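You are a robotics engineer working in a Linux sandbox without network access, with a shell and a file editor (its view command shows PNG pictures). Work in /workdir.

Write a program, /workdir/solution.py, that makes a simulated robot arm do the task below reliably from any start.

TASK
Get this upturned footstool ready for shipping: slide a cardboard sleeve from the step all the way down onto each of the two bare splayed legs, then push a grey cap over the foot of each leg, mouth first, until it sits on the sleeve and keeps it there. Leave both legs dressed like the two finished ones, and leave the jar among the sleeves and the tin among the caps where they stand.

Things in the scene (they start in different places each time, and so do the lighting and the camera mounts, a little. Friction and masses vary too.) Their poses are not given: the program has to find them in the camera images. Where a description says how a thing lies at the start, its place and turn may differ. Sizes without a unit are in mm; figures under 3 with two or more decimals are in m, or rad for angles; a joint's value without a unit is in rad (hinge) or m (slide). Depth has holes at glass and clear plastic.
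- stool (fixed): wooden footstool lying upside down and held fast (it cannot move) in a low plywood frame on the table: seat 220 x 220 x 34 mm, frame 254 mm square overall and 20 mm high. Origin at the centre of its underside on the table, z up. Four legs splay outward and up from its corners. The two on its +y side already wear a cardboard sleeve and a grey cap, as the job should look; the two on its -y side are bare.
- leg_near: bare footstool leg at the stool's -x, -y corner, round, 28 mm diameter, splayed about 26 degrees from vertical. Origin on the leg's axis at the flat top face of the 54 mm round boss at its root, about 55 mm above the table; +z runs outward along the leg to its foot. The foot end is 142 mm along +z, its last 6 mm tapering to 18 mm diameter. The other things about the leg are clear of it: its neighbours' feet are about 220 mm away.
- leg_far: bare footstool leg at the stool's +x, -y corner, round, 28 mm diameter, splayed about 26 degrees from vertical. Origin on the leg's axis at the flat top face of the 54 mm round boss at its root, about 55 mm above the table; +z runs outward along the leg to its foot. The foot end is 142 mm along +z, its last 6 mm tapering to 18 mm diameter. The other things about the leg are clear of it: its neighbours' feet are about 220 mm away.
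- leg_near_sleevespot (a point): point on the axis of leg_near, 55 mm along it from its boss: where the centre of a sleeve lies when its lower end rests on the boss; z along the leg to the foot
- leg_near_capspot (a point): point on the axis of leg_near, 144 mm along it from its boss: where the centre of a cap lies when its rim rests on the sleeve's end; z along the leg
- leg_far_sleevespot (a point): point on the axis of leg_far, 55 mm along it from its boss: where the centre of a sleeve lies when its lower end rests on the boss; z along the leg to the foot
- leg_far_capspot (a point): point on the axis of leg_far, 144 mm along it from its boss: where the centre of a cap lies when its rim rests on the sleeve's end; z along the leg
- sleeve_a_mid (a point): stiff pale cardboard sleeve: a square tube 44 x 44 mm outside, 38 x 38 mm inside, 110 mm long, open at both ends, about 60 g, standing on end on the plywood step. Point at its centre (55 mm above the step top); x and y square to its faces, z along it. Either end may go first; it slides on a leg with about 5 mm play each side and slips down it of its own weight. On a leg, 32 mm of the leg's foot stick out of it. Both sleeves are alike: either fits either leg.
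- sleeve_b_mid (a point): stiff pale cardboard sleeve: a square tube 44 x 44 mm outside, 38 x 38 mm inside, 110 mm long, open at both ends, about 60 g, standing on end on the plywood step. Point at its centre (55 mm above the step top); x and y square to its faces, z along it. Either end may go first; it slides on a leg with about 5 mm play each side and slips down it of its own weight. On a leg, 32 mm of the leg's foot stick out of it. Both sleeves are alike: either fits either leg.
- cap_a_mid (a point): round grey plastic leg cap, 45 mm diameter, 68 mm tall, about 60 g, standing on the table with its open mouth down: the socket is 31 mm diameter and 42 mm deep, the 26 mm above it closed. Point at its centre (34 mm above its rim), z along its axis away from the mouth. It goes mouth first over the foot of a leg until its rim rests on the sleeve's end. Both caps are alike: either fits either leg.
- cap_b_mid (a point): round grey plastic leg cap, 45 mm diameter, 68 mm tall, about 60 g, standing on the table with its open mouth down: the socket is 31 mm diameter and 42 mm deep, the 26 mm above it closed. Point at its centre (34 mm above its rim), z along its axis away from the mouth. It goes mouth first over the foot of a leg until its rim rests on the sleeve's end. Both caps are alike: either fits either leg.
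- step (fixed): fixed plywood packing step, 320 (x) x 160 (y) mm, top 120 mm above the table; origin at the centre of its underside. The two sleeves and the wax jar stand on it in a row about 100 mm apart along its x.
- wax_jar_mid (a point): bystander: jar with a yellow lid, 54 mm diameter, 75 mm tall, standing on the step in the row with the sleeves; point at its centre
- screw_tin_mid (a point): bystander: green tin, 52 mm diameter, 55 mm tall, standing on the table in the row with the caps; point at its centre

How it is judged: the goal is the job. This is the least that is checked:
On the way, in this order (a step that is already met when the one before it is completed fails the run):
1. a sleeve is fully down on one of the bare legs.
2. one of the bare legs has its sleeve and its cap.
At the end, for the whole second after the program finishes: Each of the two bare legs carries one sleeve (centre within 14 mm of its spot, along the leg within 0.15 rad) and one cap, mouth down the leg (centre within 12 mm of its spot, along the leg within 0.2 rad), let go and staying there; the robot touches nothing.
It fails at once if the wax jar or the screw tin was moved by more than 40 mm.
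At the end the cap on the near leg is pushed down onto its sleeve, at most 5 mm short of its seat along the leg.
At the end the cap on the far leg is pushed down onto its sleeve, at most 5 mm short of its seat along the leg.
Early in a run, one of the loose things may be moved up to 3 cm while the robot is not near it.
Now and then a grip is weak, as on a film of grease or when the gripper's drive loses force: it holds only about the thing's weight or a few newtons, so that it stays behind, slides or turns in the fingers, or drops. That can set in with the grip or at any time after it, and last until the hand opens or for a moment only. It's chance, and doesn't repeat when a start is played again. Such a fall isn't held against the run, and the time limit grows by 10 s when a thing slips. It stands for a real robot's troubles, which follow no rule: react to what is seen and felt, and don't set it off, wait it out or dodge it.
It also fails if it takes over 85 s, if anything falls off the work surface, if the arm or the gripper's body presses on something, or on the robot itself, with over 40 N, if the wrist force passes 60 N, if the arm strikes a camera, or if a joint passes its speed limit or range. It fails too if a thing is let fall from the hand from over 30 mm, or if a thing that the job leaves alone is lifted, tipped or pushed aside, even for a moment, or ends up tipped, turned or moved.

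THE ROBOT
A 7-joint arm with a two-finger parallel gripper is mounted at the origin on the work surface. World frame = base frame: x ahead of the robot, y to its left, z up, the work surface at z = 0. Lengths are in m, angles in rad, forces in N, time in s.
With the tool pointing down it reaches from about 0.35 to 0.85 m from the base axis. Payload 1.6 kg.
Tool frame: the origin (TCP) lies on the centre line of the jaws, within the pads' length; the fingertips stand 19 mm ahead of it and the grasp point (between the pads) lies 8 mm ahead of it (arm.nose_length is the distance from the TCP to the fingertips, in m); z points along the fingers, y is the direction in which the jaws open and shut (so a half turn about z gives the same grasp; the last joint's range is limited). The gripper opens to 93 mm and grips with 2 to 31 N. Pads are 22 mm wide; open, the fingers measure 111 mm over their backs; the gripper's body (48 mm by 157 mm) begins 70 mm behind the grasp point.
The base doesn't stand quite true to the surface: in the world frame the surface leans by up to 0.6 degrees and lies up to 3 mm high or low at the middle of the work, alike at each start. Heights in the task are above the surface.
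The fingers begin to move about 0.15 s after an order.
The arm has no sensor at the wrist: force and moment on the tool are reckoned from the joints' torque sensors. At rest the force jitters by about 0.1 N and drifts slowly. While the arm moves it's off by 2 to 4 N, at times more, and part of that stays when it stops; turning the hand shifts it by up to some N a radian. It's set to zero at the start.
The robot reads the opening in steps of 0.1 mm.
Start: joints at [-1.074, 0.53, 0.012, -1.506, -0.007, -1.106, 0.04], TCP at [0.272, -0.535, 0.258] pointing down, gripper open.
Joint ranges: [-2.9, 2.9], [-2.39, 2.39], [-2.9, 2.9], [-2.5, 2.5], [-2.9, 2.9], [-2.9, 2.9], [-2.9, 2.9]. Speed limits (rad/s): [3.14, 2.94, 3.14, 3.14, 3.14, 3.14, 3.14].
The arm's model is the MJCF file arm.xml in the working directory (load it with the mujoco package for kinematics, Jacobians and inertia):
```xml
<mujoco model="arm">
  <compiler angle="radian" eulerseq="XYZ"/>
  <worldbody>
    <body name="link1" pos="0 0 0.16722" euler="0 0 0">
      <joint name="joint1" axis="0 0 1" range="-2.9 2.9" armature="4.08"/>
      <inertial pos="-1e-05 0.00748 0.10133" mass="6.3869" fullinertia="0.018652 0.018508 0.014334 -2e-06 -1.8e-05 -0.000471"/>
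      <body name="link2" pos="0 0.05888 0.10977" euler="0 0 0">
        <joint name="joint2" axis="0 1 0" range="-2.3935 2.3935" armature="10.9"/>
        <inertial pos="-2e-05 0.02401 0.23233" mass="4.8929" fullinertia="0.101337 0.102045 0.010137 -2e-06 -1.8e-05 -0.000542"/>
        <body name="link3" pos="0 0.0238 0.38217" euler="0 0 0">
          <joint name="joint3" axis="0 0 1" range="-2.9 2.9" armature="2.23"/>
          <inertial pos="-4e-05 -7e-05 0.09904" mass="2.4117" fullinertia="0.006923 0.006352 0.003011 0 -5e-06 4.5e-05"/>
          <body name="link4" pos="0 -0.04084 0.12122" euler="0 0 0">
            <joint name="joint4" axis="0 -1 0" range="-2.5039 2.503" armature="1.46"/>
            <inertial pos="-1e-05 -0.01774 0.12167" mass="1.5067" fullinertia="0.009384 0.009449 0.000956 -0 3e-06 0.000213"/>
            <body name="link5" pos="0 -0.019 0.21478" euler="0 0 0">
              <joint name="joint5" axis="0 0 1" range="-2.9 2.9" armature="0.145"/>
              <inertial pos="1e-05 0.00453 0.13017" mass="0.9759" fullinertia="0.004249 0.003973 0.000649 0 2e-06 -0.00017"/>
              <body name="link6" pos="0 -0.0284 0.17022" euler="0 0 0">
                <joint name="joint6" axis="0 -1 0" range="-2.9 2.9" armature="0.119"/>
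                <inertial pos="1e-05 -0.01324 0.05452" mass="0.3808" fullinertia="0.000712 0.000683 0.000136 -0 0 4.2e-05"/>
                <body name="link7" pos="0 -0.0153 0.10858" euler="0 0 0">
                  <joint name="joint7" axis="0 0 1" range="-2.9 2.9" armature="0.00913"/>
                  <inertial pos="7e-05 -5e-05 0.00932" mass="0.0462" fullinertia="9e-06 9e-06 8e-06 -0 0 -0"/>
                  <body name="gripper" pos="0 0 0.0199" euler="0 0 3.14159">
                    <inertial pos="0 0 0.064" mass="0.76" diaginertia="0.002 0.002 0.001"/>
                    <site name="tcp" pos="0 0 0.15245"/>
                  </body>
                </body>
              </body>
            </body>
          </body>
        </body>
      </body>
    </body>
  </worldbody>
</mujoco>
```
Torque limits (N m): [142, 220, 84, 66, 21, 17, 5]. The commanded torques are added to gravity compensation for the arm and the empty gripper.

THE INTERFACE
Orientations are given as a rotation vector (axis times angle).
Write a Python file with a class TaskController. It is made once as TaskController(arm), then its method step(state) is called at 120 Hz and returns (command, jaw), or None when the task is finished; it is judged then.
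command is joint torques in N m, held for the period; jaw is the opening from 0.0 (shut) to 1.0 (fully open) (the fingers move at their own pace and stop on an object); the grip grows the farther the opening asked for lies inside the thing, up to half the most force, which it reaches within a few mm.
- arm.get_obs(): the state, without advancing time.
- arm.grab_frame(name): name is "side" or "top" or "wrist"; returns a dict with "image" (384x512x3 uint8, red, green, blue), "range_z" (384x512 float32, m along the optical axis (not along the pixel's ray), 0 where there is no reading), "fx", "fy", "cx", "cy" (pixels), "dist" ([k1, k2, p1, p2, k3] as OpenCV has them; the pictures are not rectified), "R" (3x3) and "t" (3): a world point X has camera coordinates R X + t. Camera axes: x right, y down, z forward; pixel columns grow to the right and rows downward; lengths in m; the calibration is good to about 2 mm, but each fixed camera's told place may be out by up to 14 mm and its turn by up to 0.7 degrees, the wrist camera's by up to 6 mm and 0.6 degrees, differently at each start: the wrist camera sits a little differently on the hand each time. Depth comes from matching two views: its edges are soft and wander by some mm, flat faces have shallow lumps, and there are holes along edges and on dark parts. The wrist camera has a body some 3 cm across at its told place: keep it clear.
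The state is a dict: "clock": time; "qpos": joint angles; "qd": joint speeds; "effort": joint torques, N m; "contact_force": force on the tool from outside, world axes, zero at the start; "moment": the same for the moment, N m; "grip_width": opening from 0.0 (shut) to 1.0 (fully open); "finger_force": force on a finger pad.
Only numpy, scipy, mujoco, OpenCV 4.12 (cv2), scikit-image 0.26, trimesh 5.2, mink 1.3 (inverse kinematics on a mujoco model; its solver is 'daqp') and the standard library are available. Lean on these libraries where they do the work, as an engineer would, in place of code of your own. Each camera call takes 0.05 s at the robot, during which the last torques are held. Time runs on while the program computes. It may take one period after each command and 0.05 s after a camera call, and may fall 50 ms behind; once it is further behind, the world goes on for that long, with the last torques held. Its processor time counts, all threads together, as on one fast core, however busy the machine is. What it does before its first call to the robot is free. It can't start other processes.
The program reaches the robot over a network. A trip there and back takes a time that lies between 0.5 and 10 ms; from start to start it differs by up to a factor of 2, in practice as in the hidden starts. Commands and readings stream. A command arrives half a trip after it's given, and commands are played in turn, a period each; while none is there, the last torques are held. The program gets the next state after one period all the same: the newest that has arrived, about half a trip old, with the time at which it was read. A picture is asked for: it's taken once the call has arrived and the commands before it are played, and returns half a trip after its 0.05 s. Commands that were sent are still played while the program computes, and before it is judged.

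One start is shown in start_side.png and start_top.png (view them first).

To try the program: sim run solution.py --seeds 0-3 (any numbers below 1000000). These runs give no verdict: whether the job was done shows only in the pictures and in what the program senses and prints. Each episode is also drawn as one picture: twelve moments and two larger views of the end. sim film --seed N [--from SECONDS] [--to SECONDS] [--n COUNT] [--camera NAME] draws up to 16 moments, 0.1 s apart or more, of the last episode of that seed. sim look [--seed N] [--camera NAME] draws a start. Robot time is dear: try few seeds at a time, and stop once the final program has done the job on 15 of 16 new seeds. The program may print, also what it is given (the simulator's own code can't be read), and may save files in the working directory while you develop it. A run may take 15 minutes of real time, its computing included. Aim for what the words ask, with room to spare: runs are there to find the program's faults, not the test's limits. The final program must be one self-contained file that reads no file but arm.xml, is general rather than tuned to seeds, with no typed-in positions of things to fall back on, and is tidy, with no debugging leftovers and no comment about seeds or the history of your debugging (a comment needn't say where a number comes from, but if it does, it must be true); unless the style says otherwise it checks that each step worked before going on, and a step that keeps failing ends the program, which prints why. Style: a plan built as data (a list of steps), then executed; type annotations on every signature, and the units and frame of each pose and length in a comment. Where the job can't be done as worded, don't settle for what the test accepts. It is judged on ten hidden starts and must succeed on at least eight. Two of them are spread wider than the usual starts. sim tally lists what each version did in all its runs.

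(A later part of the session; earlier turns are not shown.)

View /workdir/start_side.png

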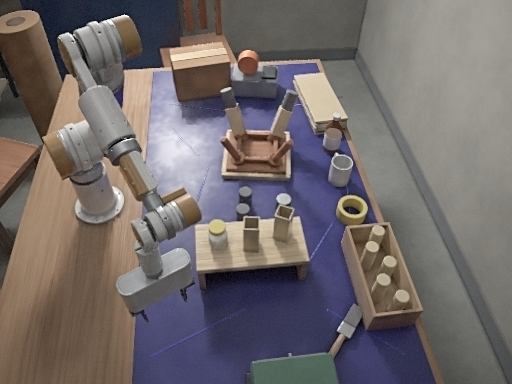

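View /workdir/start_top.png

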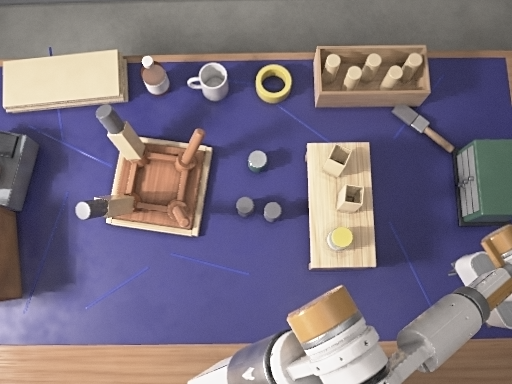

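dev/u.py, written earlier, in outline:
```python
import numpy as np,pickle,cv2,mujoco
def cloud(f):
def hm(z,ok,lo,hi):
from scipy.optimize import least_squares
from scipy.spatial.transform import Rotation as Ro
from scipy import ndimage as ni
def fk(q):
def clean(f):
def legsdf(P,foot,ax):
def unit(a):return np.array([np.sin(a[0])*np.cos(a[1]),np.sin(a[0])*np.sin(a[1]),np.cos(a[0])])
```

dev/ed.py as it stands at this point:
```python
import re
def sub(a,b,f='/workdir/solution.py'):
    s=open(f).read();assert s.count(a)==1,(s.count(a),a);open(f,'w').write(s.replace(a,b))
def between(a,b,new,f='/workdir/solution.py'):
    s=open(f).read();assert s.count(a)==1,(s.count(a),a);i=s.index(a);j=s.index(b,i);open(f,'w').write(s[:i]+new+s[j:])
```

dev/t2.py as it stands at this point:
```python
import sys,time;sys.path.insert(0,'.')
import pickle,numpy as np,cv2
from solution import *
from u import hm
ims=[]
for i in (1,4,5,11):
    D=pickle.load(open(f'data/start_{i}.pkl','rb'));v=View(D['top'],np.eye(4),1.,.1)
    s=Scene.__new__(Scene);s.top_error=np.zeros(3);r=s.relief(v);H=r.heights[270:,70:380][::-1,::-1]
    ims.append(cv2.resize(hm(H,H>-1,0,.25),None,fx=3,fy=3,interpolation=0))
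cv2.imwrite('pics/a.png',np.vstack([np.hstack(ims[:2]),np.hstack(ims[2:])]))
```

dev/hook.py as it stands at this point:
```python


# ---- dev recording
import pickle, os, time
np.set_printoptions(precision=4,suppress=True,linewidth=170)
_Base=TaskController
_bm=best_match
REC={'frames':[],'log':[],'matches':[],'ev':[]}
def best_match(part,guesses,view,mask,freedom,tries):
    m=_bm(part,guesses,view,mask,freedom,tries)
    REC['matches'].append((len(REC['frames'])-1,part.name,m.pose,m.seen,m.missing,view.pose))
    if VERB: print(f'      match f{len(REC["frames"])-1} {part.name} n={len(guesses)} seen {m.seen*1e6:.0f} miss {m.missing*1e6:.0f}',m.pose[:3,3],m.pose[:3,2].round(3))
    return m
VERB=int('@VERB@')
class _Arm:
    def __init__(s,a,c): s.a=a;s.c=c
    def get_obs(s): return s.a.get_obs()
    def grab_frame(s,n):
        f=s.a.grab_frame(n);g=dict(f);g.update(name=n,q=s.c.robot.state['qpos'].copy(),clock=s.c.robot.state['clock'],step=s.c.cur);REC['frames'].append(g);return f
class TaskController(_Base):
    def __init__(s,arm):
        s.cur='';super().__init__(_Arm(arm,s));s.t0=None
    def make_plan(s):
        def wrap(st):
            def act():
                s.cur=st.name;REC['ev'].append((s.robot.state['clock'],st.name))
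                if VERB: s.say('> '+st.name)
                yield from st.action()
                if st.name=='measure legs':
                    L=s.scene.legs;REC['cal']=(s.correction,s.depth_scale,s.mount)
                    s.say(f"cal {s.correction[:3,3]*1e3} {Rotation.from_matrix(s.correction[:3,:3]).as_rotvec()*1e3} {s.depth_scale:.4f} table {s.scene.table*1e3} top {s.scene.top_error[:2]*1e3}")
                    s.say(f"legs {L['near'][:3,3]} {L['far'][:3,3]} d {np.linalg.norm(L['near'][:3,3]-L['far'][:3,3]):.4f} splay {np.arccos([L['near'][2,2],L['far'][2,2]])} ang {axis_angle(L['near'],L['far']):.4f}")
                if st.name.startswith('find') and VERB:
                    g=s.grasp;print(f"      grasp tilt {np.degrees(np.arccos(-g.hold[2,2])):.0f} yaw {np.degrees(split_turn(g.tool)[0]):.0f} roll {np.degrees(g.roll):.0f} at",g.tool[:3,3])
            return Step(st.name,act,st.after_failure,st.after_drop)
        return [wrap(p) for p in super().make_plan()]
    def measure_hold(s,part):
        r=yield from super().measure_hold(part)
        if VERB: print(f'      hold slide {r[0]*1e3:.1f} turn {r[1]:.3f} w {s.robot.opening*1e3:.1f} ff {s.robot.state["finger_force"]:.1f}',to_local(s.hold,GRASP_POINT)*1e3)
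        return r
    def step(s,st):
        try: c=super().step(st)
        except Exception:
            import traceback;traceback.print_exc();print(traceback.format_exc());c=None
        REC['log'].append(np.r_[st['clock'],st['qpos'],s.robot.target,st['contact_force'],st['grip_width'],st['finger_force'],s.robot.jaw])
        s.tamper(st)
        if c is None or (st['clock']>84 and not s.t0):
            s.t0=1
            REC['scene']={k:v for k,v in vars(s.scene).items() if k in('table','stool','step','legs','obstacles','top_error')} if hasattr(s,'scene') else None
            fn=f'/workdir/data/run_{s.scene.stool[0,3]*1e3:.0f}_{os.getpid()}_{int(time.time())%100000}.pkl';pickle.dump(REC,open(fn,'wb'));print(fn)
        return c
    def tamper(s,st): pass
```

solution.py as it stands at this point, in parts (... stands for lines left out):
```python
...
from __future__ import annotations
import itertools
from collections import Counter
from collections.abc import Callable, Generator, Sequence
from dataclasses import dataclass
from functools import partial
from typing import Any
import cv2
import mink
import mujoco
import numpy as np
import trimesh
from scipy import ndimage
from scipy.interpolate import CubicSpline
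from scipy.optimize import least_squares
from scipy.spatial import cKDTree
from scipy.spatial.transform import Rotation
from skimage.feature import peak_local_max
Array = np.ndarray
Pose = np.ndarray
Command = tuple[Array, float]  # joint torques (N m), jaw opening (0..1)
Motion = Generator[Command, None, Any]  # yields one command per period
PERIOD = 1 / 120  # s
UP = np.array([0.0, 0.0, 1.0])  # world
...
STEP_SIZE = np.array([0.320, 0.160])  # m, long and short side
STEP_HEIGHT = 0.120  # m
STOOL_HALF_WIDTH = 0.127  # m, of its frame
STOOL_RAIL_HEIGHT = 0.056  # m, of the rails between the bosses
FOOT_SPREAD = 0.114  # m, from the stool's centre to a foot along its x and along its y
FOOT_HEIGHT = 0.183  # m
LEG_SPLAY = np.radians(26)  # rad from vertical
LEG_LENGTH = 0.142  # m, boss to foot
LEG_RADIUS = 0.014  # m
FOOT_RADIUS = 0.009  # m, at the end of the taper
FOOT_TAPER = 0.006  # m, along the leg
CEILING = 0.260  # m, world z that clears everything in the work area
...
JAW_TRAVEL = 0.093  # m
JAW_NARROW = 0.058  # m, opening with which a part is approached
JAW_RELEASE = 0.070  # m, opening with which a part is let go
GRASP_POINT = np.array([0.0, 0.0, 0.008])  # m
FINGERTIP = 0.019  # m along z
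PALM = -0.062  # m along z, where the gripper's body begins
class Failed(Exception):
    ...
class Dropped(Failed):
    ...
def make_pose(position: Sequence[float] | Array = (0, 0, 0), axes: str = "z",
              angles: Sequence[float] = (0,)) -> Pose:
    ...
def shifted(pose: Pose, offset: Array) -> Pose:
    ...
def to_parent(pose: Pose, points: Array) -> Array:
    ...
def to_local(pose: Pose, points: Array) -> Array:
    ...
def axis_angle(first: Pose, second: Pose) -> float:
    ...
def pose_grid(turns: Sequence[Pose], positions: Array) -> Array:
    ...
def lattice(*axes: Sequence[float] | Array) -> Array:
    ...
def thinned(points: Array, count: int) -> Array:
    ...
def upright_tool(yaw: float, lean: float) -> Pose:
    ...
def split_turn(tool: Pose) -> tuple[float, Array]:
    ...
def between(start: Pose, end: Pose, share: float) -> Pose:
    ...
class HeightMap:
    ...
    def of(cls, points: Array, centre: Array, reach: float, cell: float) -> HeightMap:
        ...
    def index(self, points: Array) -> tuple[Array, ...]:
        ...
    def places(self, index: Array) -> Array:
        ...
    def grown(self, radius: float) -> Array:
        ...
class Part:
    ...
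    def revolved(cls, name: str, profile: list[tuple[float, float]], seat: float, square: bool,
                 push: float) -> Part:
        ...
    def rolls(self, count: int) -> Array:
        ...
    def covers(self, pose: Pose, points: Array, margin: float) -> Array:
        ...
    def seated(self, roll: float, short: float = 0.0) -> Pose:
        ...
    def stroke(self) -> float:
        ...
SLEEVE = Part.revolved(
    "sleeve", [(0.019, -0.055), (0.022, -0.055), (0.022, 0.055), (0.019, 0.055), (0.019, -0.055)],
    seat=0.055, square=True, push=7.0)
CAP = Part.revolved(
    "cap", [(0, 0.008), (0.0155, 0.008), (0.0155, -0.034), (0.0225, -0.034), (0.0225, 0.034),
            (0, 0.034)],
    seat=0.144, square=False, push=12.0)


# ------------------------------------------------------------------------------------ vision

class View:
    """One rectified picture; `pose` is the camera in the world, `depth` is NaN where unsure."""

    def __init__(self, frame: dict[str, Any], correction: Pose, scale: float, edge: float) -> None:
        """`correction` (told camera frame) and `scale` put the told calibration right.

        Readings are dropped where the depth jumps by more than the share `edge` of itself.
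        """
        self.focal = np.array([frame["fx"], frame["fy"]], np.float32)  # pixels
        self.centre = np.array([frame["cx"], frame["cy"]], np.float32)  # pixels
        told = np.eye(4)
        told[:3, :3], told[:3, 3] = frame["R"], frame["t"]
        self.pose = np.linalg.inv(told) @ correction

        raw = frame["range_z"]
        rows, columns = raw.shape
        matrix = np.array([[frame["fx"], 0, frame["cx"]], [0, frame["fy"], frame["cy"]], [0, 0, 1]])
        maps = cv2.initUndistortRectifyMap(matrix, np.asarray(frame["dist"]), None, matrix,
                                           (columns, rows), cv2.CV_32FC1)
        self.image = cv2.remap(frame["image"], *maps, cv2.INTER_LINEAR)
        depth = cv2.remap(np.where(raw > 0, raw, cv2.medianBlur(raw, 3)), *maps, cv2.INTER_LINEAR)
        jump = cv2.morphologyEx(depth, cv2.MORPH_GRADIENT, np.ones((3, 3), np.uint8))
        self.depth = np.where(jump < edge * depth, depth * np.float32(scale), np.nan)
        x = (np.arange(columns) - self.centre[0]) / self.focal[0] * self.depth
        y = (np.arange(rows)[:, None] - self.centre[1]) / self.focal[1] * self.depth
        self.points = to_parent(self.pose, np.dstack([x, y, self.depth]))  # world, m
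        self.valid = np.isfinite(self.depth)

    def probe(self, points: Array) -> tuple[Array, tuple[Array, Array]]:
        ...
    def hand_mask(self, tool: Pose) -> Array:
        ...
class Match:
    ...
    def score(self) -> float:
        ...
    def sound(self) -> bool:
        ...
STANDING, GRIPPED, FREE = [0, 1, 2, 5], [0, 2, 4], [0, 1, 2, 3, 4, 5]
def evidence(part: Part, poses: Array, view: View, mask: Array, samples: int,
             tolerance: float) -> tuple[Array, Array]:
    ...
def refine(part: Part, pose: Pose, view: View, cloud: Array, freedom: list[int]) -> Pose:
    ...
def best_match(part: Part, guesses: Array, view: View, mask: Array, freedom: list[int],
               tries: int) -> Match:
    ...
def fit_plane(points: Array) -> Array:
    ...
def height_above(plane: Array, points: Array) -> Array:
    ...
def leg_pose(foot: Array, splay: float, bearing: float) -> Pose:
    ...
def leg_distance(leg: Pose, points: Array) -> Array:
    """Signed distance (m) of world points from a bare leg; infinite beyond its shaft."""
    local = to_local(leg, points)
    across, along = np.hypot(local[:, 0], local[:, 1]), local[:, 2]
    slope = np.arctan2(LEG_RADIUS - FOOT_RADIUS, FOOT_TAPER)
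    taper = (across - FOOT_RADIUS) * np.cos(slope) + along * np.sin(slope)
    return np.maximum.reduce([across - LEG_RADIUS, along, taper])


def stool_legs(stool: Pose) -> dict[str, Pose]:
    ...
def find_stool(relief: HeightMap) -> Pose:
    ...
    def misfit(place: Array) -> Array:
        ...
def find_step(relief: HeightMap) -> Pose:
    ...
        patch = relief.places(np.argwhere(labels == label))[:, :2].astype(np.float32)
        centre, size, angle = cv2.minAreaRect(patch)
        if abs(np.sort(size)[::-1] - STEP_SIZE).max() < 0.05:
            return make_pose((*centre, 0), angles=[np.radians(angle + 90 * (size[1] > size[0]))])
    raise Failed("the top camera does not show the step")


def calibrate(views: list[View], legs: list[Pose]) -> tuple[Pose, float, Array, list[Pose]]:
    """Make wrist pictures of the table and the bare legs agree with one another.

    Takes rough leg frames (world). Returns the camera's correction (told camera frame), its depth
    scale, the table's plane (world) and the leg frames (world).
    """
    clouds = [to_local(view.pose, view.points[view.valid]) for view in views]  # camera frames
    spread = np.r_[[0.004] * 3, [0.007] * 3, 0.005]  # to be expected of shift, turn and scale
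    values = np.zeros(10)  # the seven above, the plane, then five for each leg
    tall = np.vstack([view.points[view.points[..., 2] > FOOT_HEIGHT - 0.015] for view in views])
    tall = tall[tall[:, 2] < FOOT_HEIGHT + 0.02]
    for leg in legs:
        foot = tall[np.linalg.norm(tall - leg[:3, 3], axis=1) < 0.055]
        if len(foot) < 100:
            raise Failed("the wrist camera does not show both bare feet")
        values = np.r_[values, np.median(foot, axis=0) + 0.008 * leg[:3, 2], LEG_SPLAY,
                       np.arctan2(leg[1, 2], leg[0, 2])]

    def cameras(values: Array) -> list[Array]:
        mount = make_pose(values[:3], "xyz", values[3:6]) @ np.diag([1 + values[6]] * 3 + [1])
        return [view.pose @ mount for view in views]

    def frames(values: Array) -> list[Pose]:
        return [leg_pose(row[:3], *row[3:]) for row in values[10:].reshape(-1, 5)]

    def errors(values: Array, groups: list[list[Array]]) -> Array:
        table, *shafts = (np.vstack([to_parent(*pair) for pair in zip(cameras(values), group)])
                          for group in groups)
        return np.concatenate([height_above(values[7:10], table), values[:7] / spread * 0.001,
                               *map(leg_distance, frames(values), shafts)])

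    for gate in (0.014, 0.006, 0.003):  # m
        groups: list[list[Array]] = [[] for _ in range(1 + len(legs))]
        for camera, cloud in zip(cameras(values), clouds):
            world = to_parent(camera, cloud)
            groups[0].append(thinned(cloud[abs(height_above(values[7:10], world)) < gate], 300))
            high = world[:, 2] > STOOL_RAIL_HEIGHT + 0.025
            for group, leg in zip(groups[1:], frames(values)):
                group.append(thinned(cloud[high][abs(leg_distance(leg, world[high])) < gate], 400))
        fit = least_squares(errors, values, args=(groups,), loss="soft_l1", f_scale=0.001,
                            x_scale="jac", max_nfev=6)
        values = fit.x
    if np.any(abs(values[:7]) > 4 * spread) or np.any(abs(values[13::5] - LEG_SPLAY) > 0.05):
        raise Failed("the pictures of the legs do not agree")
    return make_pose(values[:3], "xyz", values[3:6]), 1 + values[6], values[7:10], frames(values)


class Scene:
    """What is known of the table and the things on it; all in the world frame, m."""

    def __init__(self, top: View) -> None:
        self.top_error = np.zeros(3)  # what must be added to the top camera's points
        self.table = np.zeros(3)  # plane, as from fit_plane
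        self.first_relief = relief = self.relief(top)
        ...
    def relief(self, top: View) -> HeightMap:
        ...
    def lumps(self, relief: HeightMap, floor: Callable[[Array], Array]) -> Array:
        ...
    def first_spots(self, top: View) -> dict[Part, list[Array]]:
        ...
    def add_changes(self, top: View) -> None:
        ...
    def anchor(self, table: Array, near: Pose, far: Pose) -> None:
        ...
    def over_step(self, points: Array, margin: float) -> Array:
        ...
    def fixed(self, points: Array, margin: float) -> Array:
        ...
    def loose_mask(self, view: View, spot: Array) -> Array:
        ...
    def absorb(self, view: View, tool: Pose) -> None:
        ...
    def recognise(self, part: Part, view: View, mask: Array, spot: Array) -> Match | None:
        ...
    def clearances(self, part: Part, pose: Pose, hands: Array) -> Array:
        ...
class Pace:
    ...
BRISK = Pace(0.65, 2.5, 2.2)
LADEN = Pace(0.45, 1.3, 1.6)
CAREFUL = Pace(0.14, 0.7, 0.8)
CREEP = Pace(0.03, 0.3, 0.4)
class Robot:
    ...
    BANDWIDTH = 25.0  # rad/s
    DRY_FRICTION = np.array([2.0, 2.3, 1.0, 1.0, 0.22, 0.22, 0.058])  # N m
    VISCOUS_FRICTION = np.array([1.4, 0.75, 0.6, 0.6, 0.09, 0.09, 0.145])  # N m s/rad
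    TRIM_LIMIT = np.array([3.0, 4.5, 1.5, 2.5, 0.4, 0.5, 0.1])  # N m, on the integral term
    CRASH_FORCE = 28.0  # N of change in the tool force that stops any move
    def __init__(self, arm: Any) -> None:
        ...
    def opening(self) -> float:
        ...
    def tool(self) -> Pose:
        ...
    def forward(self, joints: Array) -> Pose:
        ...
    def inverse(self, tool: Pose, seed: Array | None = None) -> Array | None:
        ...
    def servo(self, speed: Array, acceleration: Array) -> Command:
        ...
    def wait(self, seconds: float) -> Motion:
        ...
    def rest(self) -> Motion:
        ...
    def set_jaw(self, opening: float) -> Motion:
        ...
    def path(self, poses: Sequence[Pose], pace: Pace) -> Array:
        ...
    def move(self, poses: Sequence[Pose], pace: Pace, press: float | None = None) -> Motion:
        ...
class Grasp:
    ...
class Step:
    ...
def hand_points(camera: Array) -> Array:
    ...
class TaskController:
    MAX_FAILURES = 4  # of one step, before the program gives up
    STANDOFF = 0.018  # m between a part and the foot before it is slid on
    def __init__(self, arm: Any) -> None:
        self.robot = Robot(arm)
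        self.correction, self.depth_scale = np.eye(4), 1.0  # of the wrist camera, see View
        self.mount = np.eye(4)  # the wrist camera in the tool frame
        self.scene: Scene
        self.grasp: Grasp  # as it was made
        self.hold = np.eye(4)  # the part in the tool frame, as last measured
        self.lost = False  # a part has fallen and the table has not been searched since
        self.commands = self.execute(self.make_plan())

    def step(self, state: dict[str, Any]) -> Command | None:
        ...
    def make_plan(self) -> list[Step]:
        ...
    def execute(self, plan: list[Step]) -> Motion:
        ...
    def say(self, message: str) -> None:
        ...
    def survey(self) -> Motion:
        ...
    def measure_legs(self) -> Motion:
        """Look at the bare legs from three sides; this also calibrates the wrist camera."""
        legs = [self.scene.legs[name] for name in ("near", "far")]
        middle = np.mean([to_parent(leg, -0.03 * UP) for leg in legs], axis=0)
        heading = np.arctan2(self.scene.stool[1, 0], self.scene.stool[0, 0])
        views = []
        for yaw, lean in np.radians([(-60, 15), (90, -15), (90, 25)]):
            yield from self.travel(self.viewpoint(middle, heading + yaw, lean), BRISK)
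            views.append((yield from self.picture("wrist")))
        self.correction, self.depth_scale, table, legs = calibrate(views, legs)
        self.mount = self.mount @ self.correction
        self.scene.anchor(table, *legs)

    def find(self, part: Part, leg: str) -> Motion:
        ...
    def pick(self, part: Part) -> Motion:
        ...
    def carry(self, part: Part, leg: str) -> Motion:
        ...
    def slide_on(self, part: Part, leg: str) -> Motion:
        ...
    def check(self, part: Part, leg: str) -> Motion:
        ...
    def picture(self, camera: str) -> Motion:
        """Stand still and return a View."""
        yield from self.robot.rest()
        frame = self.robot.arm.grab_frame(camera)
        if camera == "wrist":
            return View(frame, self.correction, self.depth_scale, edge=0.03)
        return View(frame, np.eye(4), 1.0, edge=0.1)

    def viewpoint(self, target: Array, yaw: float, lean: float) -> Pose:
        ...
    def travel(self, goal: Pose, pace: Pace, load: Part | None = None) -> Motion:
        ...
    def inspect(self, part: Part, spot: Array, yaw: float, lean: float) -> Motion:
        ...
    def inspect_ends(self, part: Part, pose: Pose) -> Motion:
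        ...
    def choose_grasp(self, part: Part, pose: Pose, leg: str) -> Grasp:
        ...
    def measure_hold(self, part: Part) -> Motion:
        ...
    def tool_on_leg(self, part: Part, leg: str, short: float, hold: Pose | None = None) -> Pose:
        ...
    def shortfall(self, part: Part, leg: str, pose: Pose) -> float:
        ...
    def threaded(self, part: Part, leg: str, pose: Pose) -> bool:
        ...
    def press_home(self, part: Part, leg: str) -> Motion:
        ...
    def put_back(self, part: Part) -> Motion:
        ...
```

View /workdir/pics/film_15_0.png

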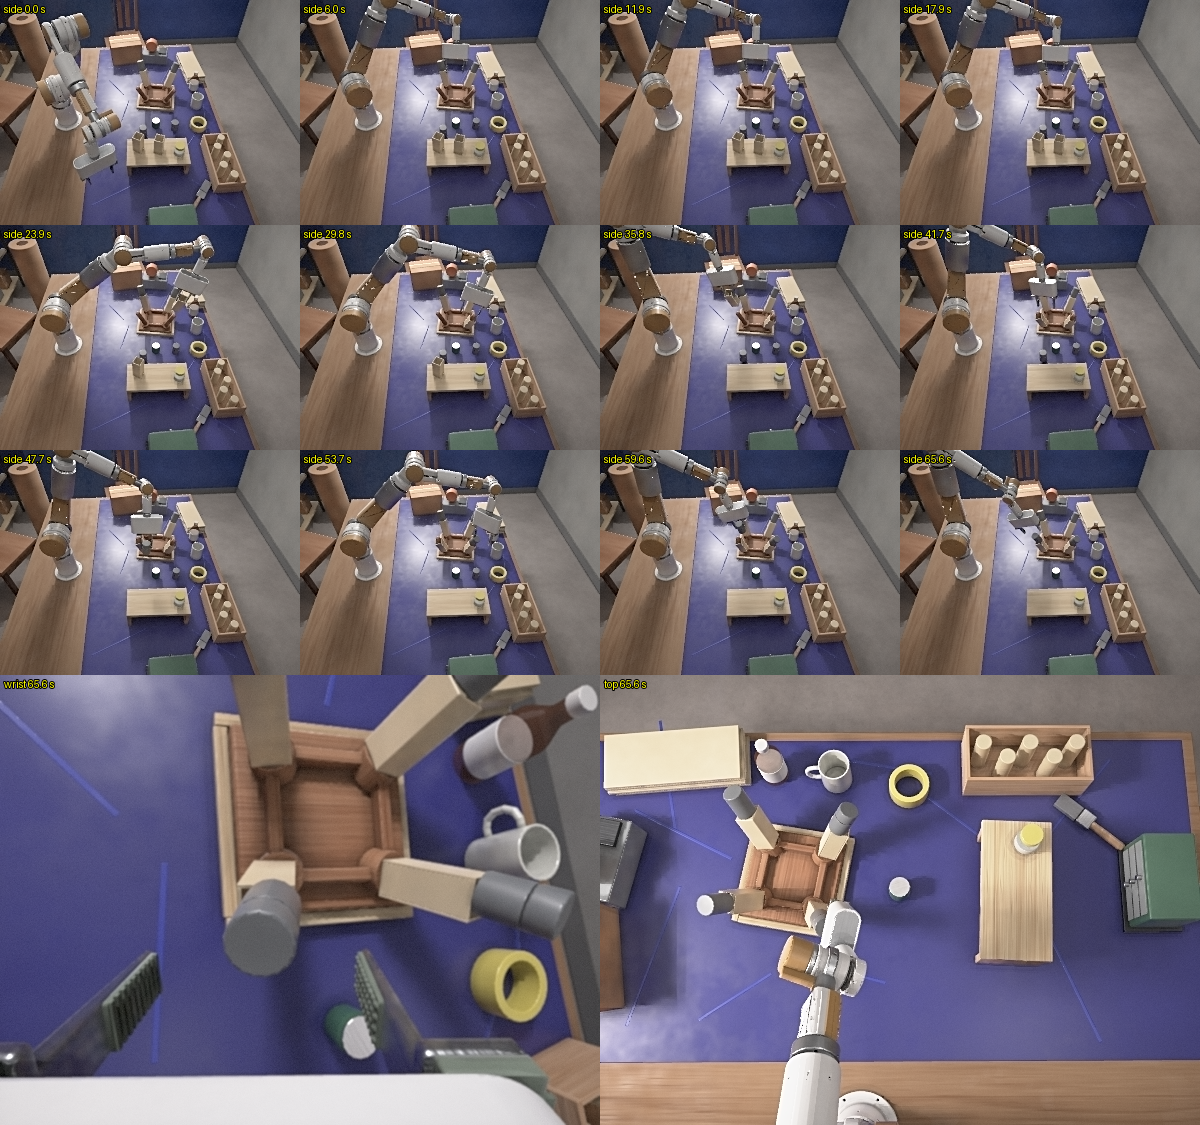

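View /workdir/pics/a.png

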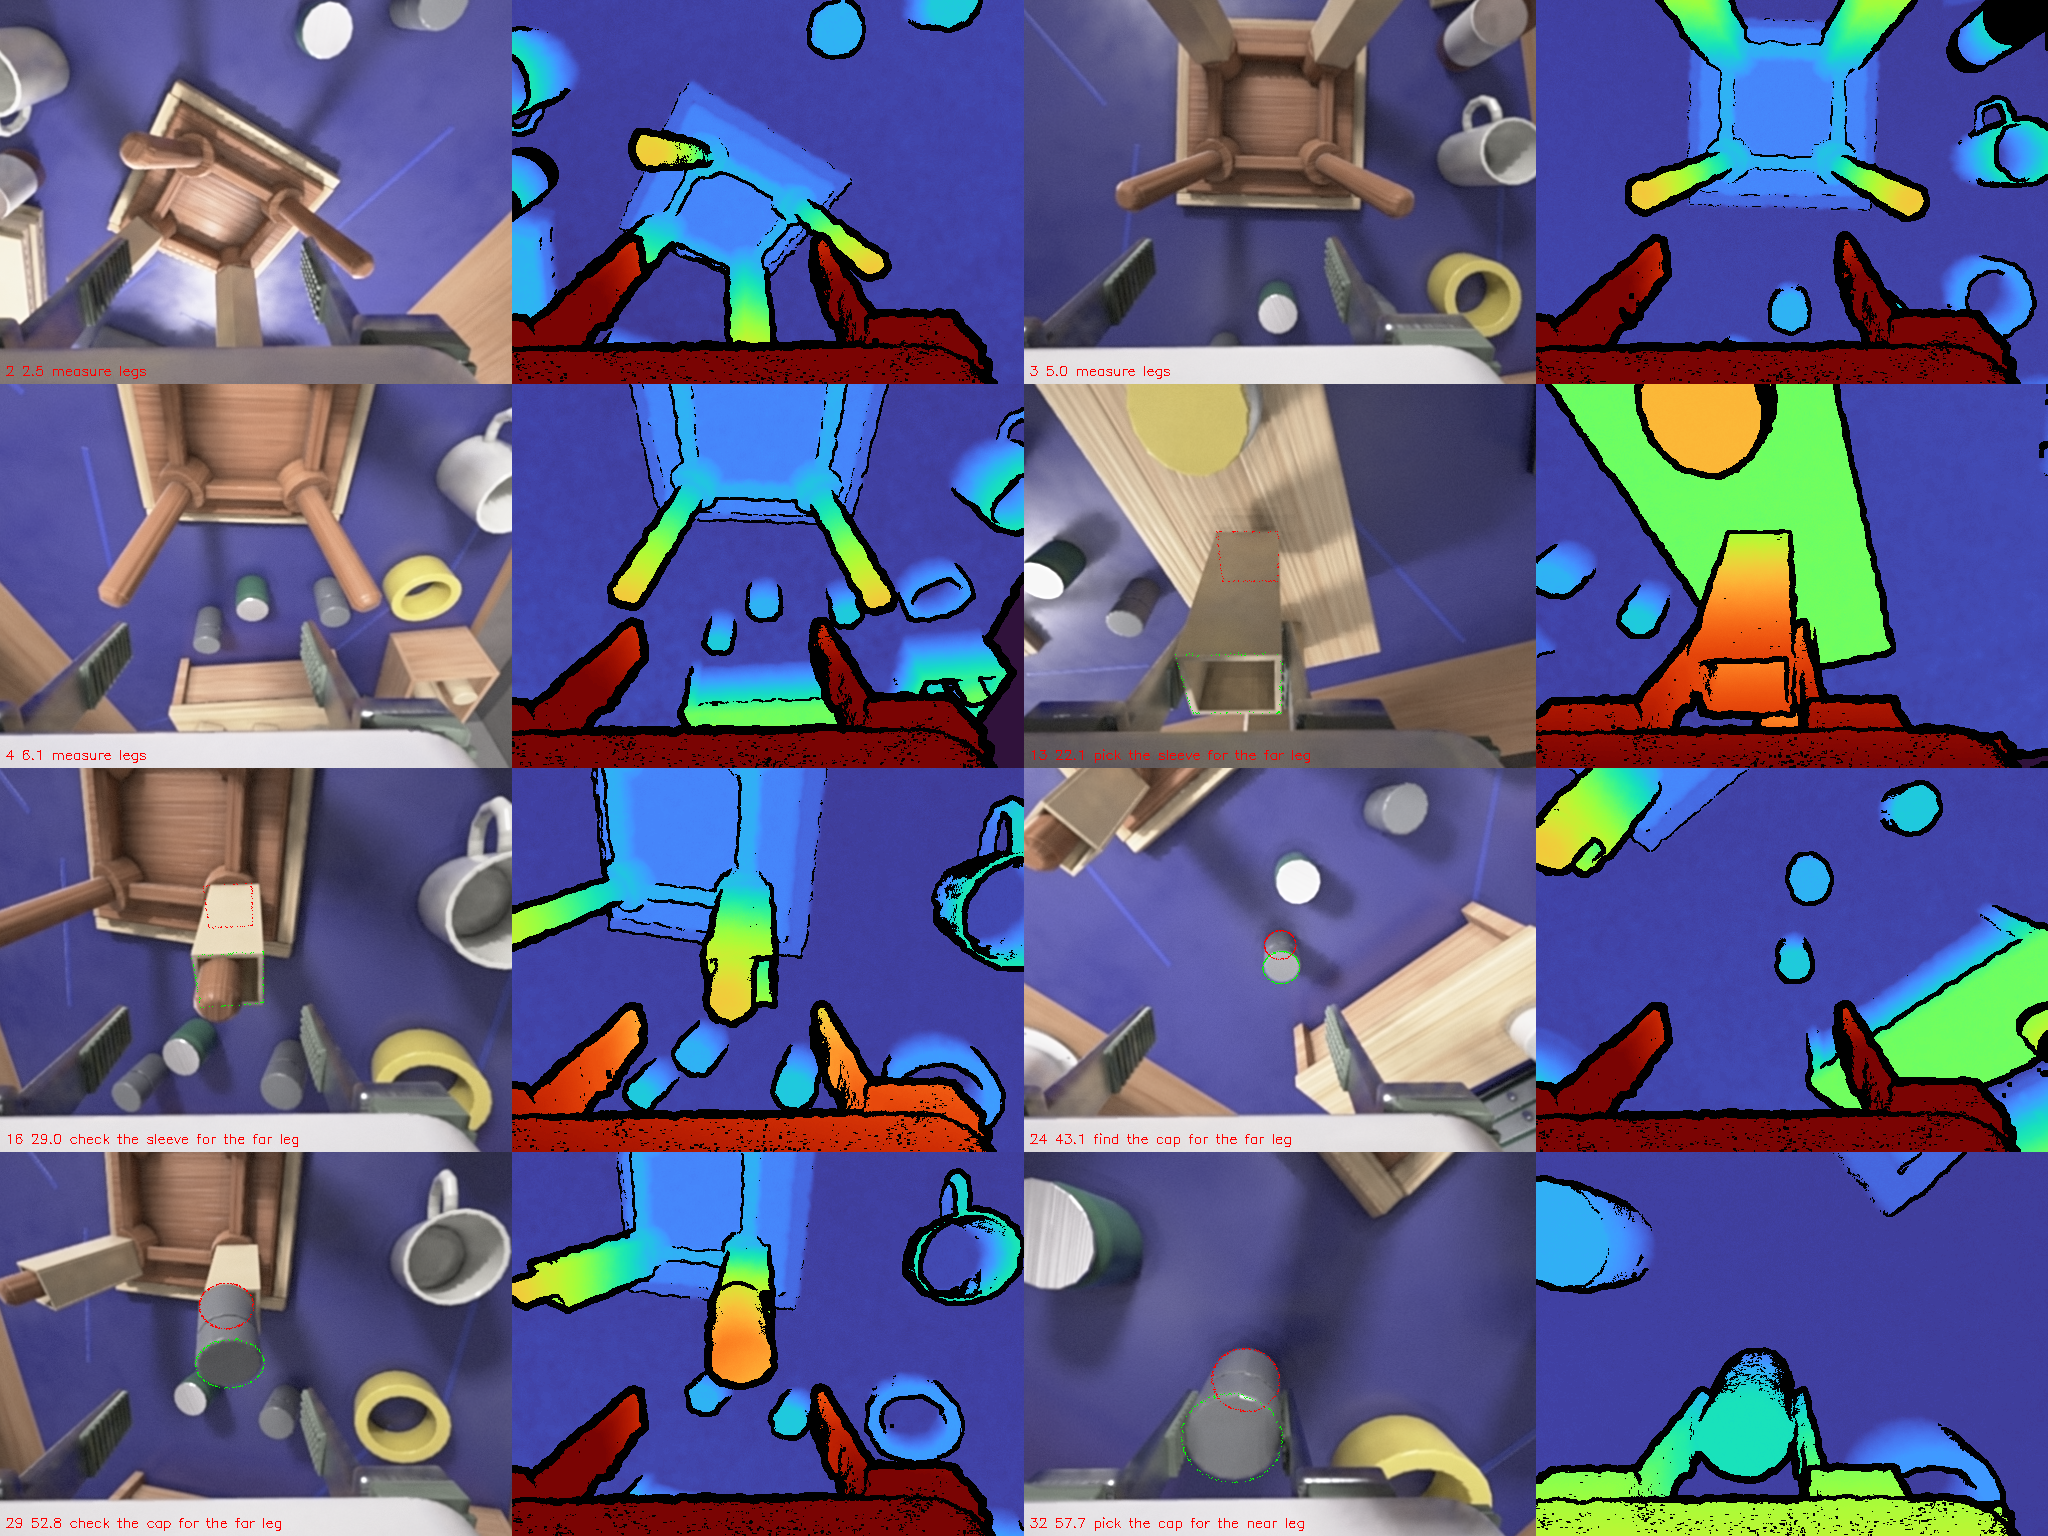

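```bash
cd /workdir; cat > dev/t3.py <<'E'
import sys,time,glob;sys.path.insert(0,'.')
import pickle,numpy as np,cv2
import solution as S
from solution import *
np.set_printoptions(precision=4,suppress=True,linewidth=200)
ls=S.least_squares
def spy(*a,**k):
    r=ls(*a,**k)
    if len(r.x)==20 and V:
        if 'first' not in seen: print('  init',a[1][10:]);seen.add('first')
        print('  ',r.x[:10]*1e3,r.x[10:],r.nfev,np.median(abs(r.fun))*1e3,[[len(c) for c in g] for g in k['args'][0]])
    return r
S.least_squares=spy;V=len(sys.argv)>2
for fn in sorted(glob.glob(sys.argv[1])):
  R=pickle.load(open(fn,'rb'));F=R['frames']
  sc=Scene(View(F[1],np.eye(4),1.,.1));idx=[i for i,f in enumerate(F) if f['step']=='measure legs']
  for k in range(0,len(idx),3):
    seen=set();vs=[View(F[i],np.eye(4),1.,.03) for i in idx[k:k+3]]
    try:
        t=time.process_time();c,s,tb,L=calibrate(vs,[sc.legs['near'],sc.legs['far']])
        print(round(time.process_time()-t,2),c[:3,3]*1e3,round(s,4),tb*1e3,L[0][:3,3],L[1][:3,3],round(np.linalg.norm(L[0][:3,3]-L[1][:3,3]),4),np.arccos([l[2,2] for l in L]),round(axis_angle(*L),4))
    except Failed as e: print(e)
E
python dev/t3.py 'data/run_582*' v
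```

```text
  init [ 0.4593  0.0766  0.19    0.4538 -2.4971  0.6687  0.0386  0.1905  0.4538 -0.9263]
   [ 0.4998 -1.315  -0.6528  6.0972  3.0279  4.3192  0.1411  1.7474  3.8342  2.6992] [ 0.4564  0.0772  0.1881  0.4116 -2.4568  0.67    0.0391  0.1842  0.2001 -0.967 ] 6 2.232889290093648 [[300, 300, 300], [342, 362, 367], [349, 395, 382]]
   [-2.3946 -4.4554  3.9334  3.9973  8.6865  4.3358 -4.5046 -2.9507 -5.078   2.6277] [ 0.4504  0.0753  0.1809  0.4528 -2.5477  0.6749  0.0358  0.1803  0.4688 -0.9756] 6 0.5036889980360995 [[300, 300, 299], [377, 343, 362], [313, 355, 330]]
   [ -2.159   -4.1328  11.4091   4.2965   8.4239   5.1344 -34.9114  -3.0652  -4.9144   8.0311] [ 0.4542  0.0751  0.1809  0.4497 -2.5442  0.6719  0.0367  0.1804  0.4523 -0.9526] 6 0.4244060747804192 [[300, 300, 300], [334, 357, 352], [347, 391, 372]]
the pictures of the legs do not agree
  init [ 0.4594  0.0765  0.1898  0.4538 -2.4971  0.6685  0.0386  0.1904  0.4538 -0.9263]
   [ 0.6403 -1.5852 -0.6002  6.3756  2.8848  3.5012  0.0763  1.3542  2.7895  2.1172] [ 0.4567  0.0771  0.1878  0.4072 -2.4493  0.6696  0.039   0.1849  0.1776 -0.9522] 6 2.1365495875981417 [[300, 300, 300], [346, 363, 363], [357, 396, 375]]
   [-2.2516 -3.3948  0.4886  3.8085  8.0764  5.3738  1.1473 -3.0381 -4.7397  3.8427] [ 0.4501  0.0755  0.1834  0.4528 -2.538   0.675   0.036   0.183   0.4442 -0.9635] 6 0.4482260255902876 [[300, 300, 300], [385, 345, 358], [318, 340, 393]]
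   [ -2.2375  -4.1555  12.1107   4.0475   8.3089   5.2051 -37.1015  -2.9384  -4.9831   8.2317] [ 0.4544  0.0747  0.1807  0.4505 -2.538   0.6717  0.0368  0.1802  0.452  -0.9543] 6 0.4329547729661645 [[300, 300, 300], [339, 360, 352], [355, 396, 369]]
the pictures of the legs do not agree
  init [ 0.4594  0.0766  0.19    0.4538 -2.4971  0.6684  0.0387  0.1903  0.4538 -0.9263]
   [ 0.6315 -1.3898 -0.4996  5.9395  2.7459  1.6778  0.2744  1.4938  3.1099  2.2586] [ 0.4568  0.077   0.1883  0.4025 -2.4542  0.6695  0.039   0.1855  0.168  -0.954 ] 6 2.176488377361551 [[300, 300, 300], [344, 366, 361], [363, 336, 378]]
   [-2.7029 -3.8725  0.9101  2.7412  9.503   2.8326  1.1198 -3.3145 -5.5174  3.6261] [ 0.4497  0.0754  0.1827  0.4501 -2.5567  0.6764  0.036   0.1821  0.4728 -0.9911] 6 0.5533760282905882 [[300, 300, 300], [371, 400, 355], [316, 339, 398]]
   [-2.2769 -4.0348  2.7889  3.9156  8.6789  4.3442 -3.2322 -2.7798 -5.0104  3.1176] [ 0.4507  0.0753  0.182   0.4481 -2.5426  0.6751  0.0364  0.1817  0.4499 -0.9396] 6 0.4520237890935615 [[300, 300, 300], [338, 363, 399], [351, 399, 359]]
1.74 [-2.2769 -4.0348  2.7889] 0.9968 [-2.7798 -5.0104  3.1176] [0.4507 0.0753 0.182 ] [0.6751 0.0364 0.1817] 0.2277 [0.4481 0.4499] 0.6342
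```

```bash
cd /workdir; cat > dev/v8.py <<'E'
from u import *
for i in range(12):
    D=pickle.load(open(f'data/start_{i}.pkl','rb'));f=D['wrist'];Rt,p=fk(D['obs']['qpos'])
    P,ok=cloud(f);T=((P-p)@Rt)[ok&clean(f)&(f['range_z']<.2)]
    s=(T[:,2]>-.02)&(T[:,2]<.0)&(abs(T[:,0])<.004);a,b=np.median(T[s&(T[:,1]>0),1]),np.median(T[s&(T[:,1]<0),1])
    body=(T[:,2]<-.08)&(abs(T[:,1])<.03)
    print(i,round((a-b)*1e3,2),round((a+b)*500,2),round(np.median(T[body,0])*1e3,2))
E
python dev/v8.py
cat > dev/e3.py <<'E'
from ed import *
between('def calibrate(','class Scene','''def calibrate(views: list[View], legs: list[Pose]) -> tuple[Pose, Array, list[Pose]]:
    """Make wrist pictures of the table and the bare legs agree with one another.

    Takes rough leg frames (world). Returns the camera's true pose in its told frame, the table's
    plane (world) and the leg frames (world).
    """
    clouds = [to_local(view.pose, view.points[view.valid][::3]) for view in views]  # camera frames
    values = np.zeros(9)  # the camera's shift and turn, the plane, then five for each leg
    tall = np.vstack([view.points[abs(view.points[..., 2] - FOOT_HEIGHT) < 0.02] for view in views])
    for leg in legs:
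        foot = tall[np.linalg.norm(tall - leg[:3, 3], axis=1) < 0.06]
        if len(foot) < 100:
            raise Failed("the wrist camera does not show both bare feet")
        centre = np.median(foot, axis=0) - 0.007 * leg[:3, 0] + 0.008 * leg[:3, 2]
        values = np.r_[values, centre, LEG_SPLAY, np.arctan2(leg[1, 2], leg[0, 2])]

    def correction(values: Array) -> Pose:
        return make_pose(values[:3], "xyz", values[3:6])

    def frames(values: Array) -> list[Pose]:
        return [leg_pose(row[:3], *row[3:]) for row in values[9:].reshape(-1, 5)]

    def errors(values: Array, groups: list[list[Array]]) -> Array:
        mount = correction(values)
        table, *shafts = (np.vstack([to_parent(view.pose @ mount, points)
                                     for view, points in zip(views, group)]) for group in groups)
        return np.concatenate([height_above(values[6:9], table),
                               *map(leg_distance, frames(values), shafts)])

    for gate in (0.016, 0.008, 0.004, 0.002):  # m, within which a point is taken to belong
        groups: list[list[Array]] = [[] for _ in range(1 + len(legs))]  # table, then each leg
        for view, cloud in zip(views, clouds):
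            world = to_parent(view.pose @ correction(values), cloud)
            groups[0].append(thinned(cloud[abs(height_above(values[6:9], world)) < gate], 300))
            high = world[:, 2] > STOOL_RAIL_HEIGHT + 0.02
            for group, leg in zip(groups[1:], frames(values)):
                group.append(thinned(cloud[high][abs(leg_distance(leg, world[high])) < gate], 600))
        values = least_squares(errors, values, args=(groups,), max_nfev=4).x
    if abs(values[:6]).max() > 0.02 or abs(values[12::5] - LEG_SPLAY).max() > 0.05:
        raise Failed("the pictures of the legs do not agree")
    return correction(values), values[6:9], frames(values)


''')
sub('correction: Pose, scale: float, edge: float','correction: Pose, edge: float')
sub('"""`correction` (told camera frame) and `scale` put the told calibration right.','"""`correction` is the camera\'s true pose in the frame it is told to have.')
sub("depth * np.float32(scale), np.nan","depth, np.nan")
sub("self.correction, self.depth_scale = np.eye(4), 1.0  #","self.correction = np.eye(4)  #")
sub("self.correction, self.depth_scale, table, legs","self.correction, table, legs")
sub("self.correction, self.depth_scale, edge","self.correction, edge")
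sub("np.eye(4), 1.0, edge","np.eye(4), edge")
sub('''    """Signed distance (m) of world points from a bare leg; infinite beyond its shaft."""''','''    """Signed distance (m) of world points from a bare leg's shaft and foot."""''')
E
python dev/e3.py; sed -i 's/np.eye(4),1.,/np.eye(4),/g; s/R\[.cal.\]\[:2\]/R["cal"][:1]/; s/c,s,tb,L=/c,tb,L=/; s/round(s,4),//; s/len(r.x)==20/len(r.x)==19/; s/\[10:\]/[9:]/g; s/\[:10\]/[:9]/' dev/t[123].py dev/show.py; sed -i 's/s.correction,s.depth_scale,s.mount/s.correction,s.mount/; s/ {s.depth_scale:.4f}//' dev/hook.py; export OMP_NUM_THREADS=1 OPENBLAS_NUM_THREADS=1; python dev/t3.py 'data/run_582*' v
```

```text
0 93.25 1.35 19.26
1 94.06 0.43 17.82
2 nan nan 22.55
3 nan nan 19.67
4 93.9 -0.21 23.5
5 93.2 1.06 26.8
6 nan nan 22.45
7 nan nan 22.21
8 nan nan 21.14
9 94.32 1.74 21.6
10 94.1 1.24 17.75
11 93.59 -4.06 18.82
  init [ 0.4553  0.0735  0.1854  0.4538 -2.4971  0.6718  0.0344  0.1867  0.4538 -0.9263]
   [-2.2963 -3.9331  1.9454  4.323   8.3876  4.2882 -2.0482 -4.9831  2.3715] [ 0.4502  0.0755  0.182   0.4509 -2.5438  0.6751  0.036   0.1816  0.4535 -0.9502] 4 0.4484775995947446 [[300, 298, 299], [588, 366, 507], [474, 338, 461]]
   [-2.3757 -4.0667  1.9448  3.9417  8.7781  3.9128 -2.7132 -5.2049  2.6724] [ 0.4501  0.0755  0.1821  0.4515 -2.5447  0.6751  0.036   0.1815  0.4535 -0.952 ] 4 0.4483448407612278 [[299, 300, 299], [574, 362, 490], [469, 335, 451]]
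   [-2.2754 -4.0771  1.9672  3.9137  8.4033  4.667  -2.6837 -4.8876  2.5027] [ 0.4502  0.0756  0.182   0.4513 -2.5454  0.6751  0.0359  0.1815  0.4535 -0.9515] 4 0.4441694967399549 [[299, 299, 299], [575, 361, 490], [469, 335, 451]]
   [-2.2969 -3.9928  1.9203  4.1943  8.4386  4.2883 -2.9338 -4.7193  2.639 ] [ 0.4502  0.0756  0.1821  0.4509 -2.5467  0.6751  0.036   0.1815  0.4537 -0.9515] 4 0.4376168796973367 [[300, 298, 298], [571, 362, 490], [468, 335, 451]]
0.15 [-2.2969 -3.9928  1.9203] [-2.9338 -4.7193  2.639 ] [0.4502 0.0756 0.1821] [0.6751 0.036  0.1815] 0.2284 [0.4509 0.4537] 0.6363
  init [ 0.4554  0.0734  0.1852  0.4538 -2.4971  0.6716  0.0345  0.1864  0.4538 -0.9263]
   [-2.3024 -3.7868  1.9309  4.5531  8.2364  4.5681 -2.213  -4.5299  2.4603] [ 0.4503  0.0753  0.1819  0.4519 -2.5361  0.6752  0.036   0.1816  0.4532 -0.9487] 4 0.45294308890494184 [[300, 300, 300], [589, 368, 499], [478, 334, 448]]
   [-2.325  -4.0431  1.9453  3.8077  8.4419  4.2924 -2.652  -4.841   2.6572] [ 0.4503  0.0752  0.1819  0.4518 -2.5355  0.6752  0.036   0.1816  0.4529 -0.9483] 4 0.4271711585968666 [[299, 300, 300], [576, 365, 482], [474, 332, 438]]
   [-2.3607 -4.0749  1.8918  3.6284  8.5223  4.4265 -2.9308 -5.371   2.7573] [ 0.4503  0.0752  0.182   0.4508 -2.5364  0.6752  0.036   0.1817  0.4527 -0.9492] 4 0.4441552128417008 [[299, 299, 300], [576, 365, 481], [474, 332, 437]]
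   [-2.2876 -3.9654  1.9045  4.0604  8.2296  4.6408 -3.0349 -5.1878  2.8124] [ 0.4503  0.0753  0.182   0.451  -2.5368  0.6752  0.036   0.1816  0.4534 -0.9502] 4 0.4440053963720407 [[299, 299, 298], [574, 365, 481], [474, 332, 436]]
0.13 [-2.2876 -3.9654  1.9045] [-3.0349 -5.1878  2.8124] [0.4503 0.0753 0.182 ] [0.6752 0.036  0.1816] 0.2283 [0.451  0.4534] 0.6333
  init [ 0.4554  0.0735  0.185   0.4538 -2.4971  0.6715  0.0346  0.1864  0.4538 -0.9263]
   [-2.2713 -3.9156  1.9587  4.0939  8.5849  4.3005 -2.3463 -4.8462  2.5061] [ 0.4503  0.0753  0.1821  0.4483 -2.5405  0.6754  0.0363  0.1817  0.4504 -0.9321] 4 0.46230951665674935 [[300, 300, 300], [594, 371, 495], [486, 341, 457]]
   [-2.1897 -3.9296  1.9189  4.0114  8.329   4.8379 -2.8425 -4.9558  2.7069] [ 0.4503  0.0754  0.1822  0.4481 -2.5416  0.6754  0.0362  0.1817  0.4508 -0.932 ] 4 0.452623756016958 [[299, 299, 300], [583, 366, 478], [484, 339, 444]]
   [-2.1324 -3.9861  1.917   3.7452  8.1201  4.8952 -2.9224 -4.8984  2.7474] [ 0.4503  0.0754  0.1822  0.4478 -2.5419  0.6754  0.0362  0.1817  0.4507 -0.9318] 4 0.45145532326082255 [[299, 299, 300], [583, 366, 478], [484, 339, 444]]
   [-2.1615 -3.9786  1.9644  3.8248  8.2219  4.6637 -3.0814 -4.9945  2.7902] [ 0.4503  0.0754  0.1822  0.4475 -2.5423  0.6754  0.0363  0.1817  0.4505 -0.9324] 4 0.4469736805167671 [[300, 299, 297], [582, 366, 478], [484, 339, 443]]
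0.15 [-2.1615 -3.9786  1.9644] [-3.0814 -4.9945  2.7902] [0.4503 0.0754 0.1822] [0.6754 0.0363 0.1817] 0.2285 [0.4475 0.4505] 0.6364
numpy/_core/fromnumeric.py:3860: RuntimeWarning: Mean of empty slice.
  return _methods._mean(a, axis=axis, dtype=dtype,
numpy/_core/_methods.py:144: RuntimeWarning: invalid value encountered in scalar divide
  ret = ret.dtype.type(ret / rcount)
```

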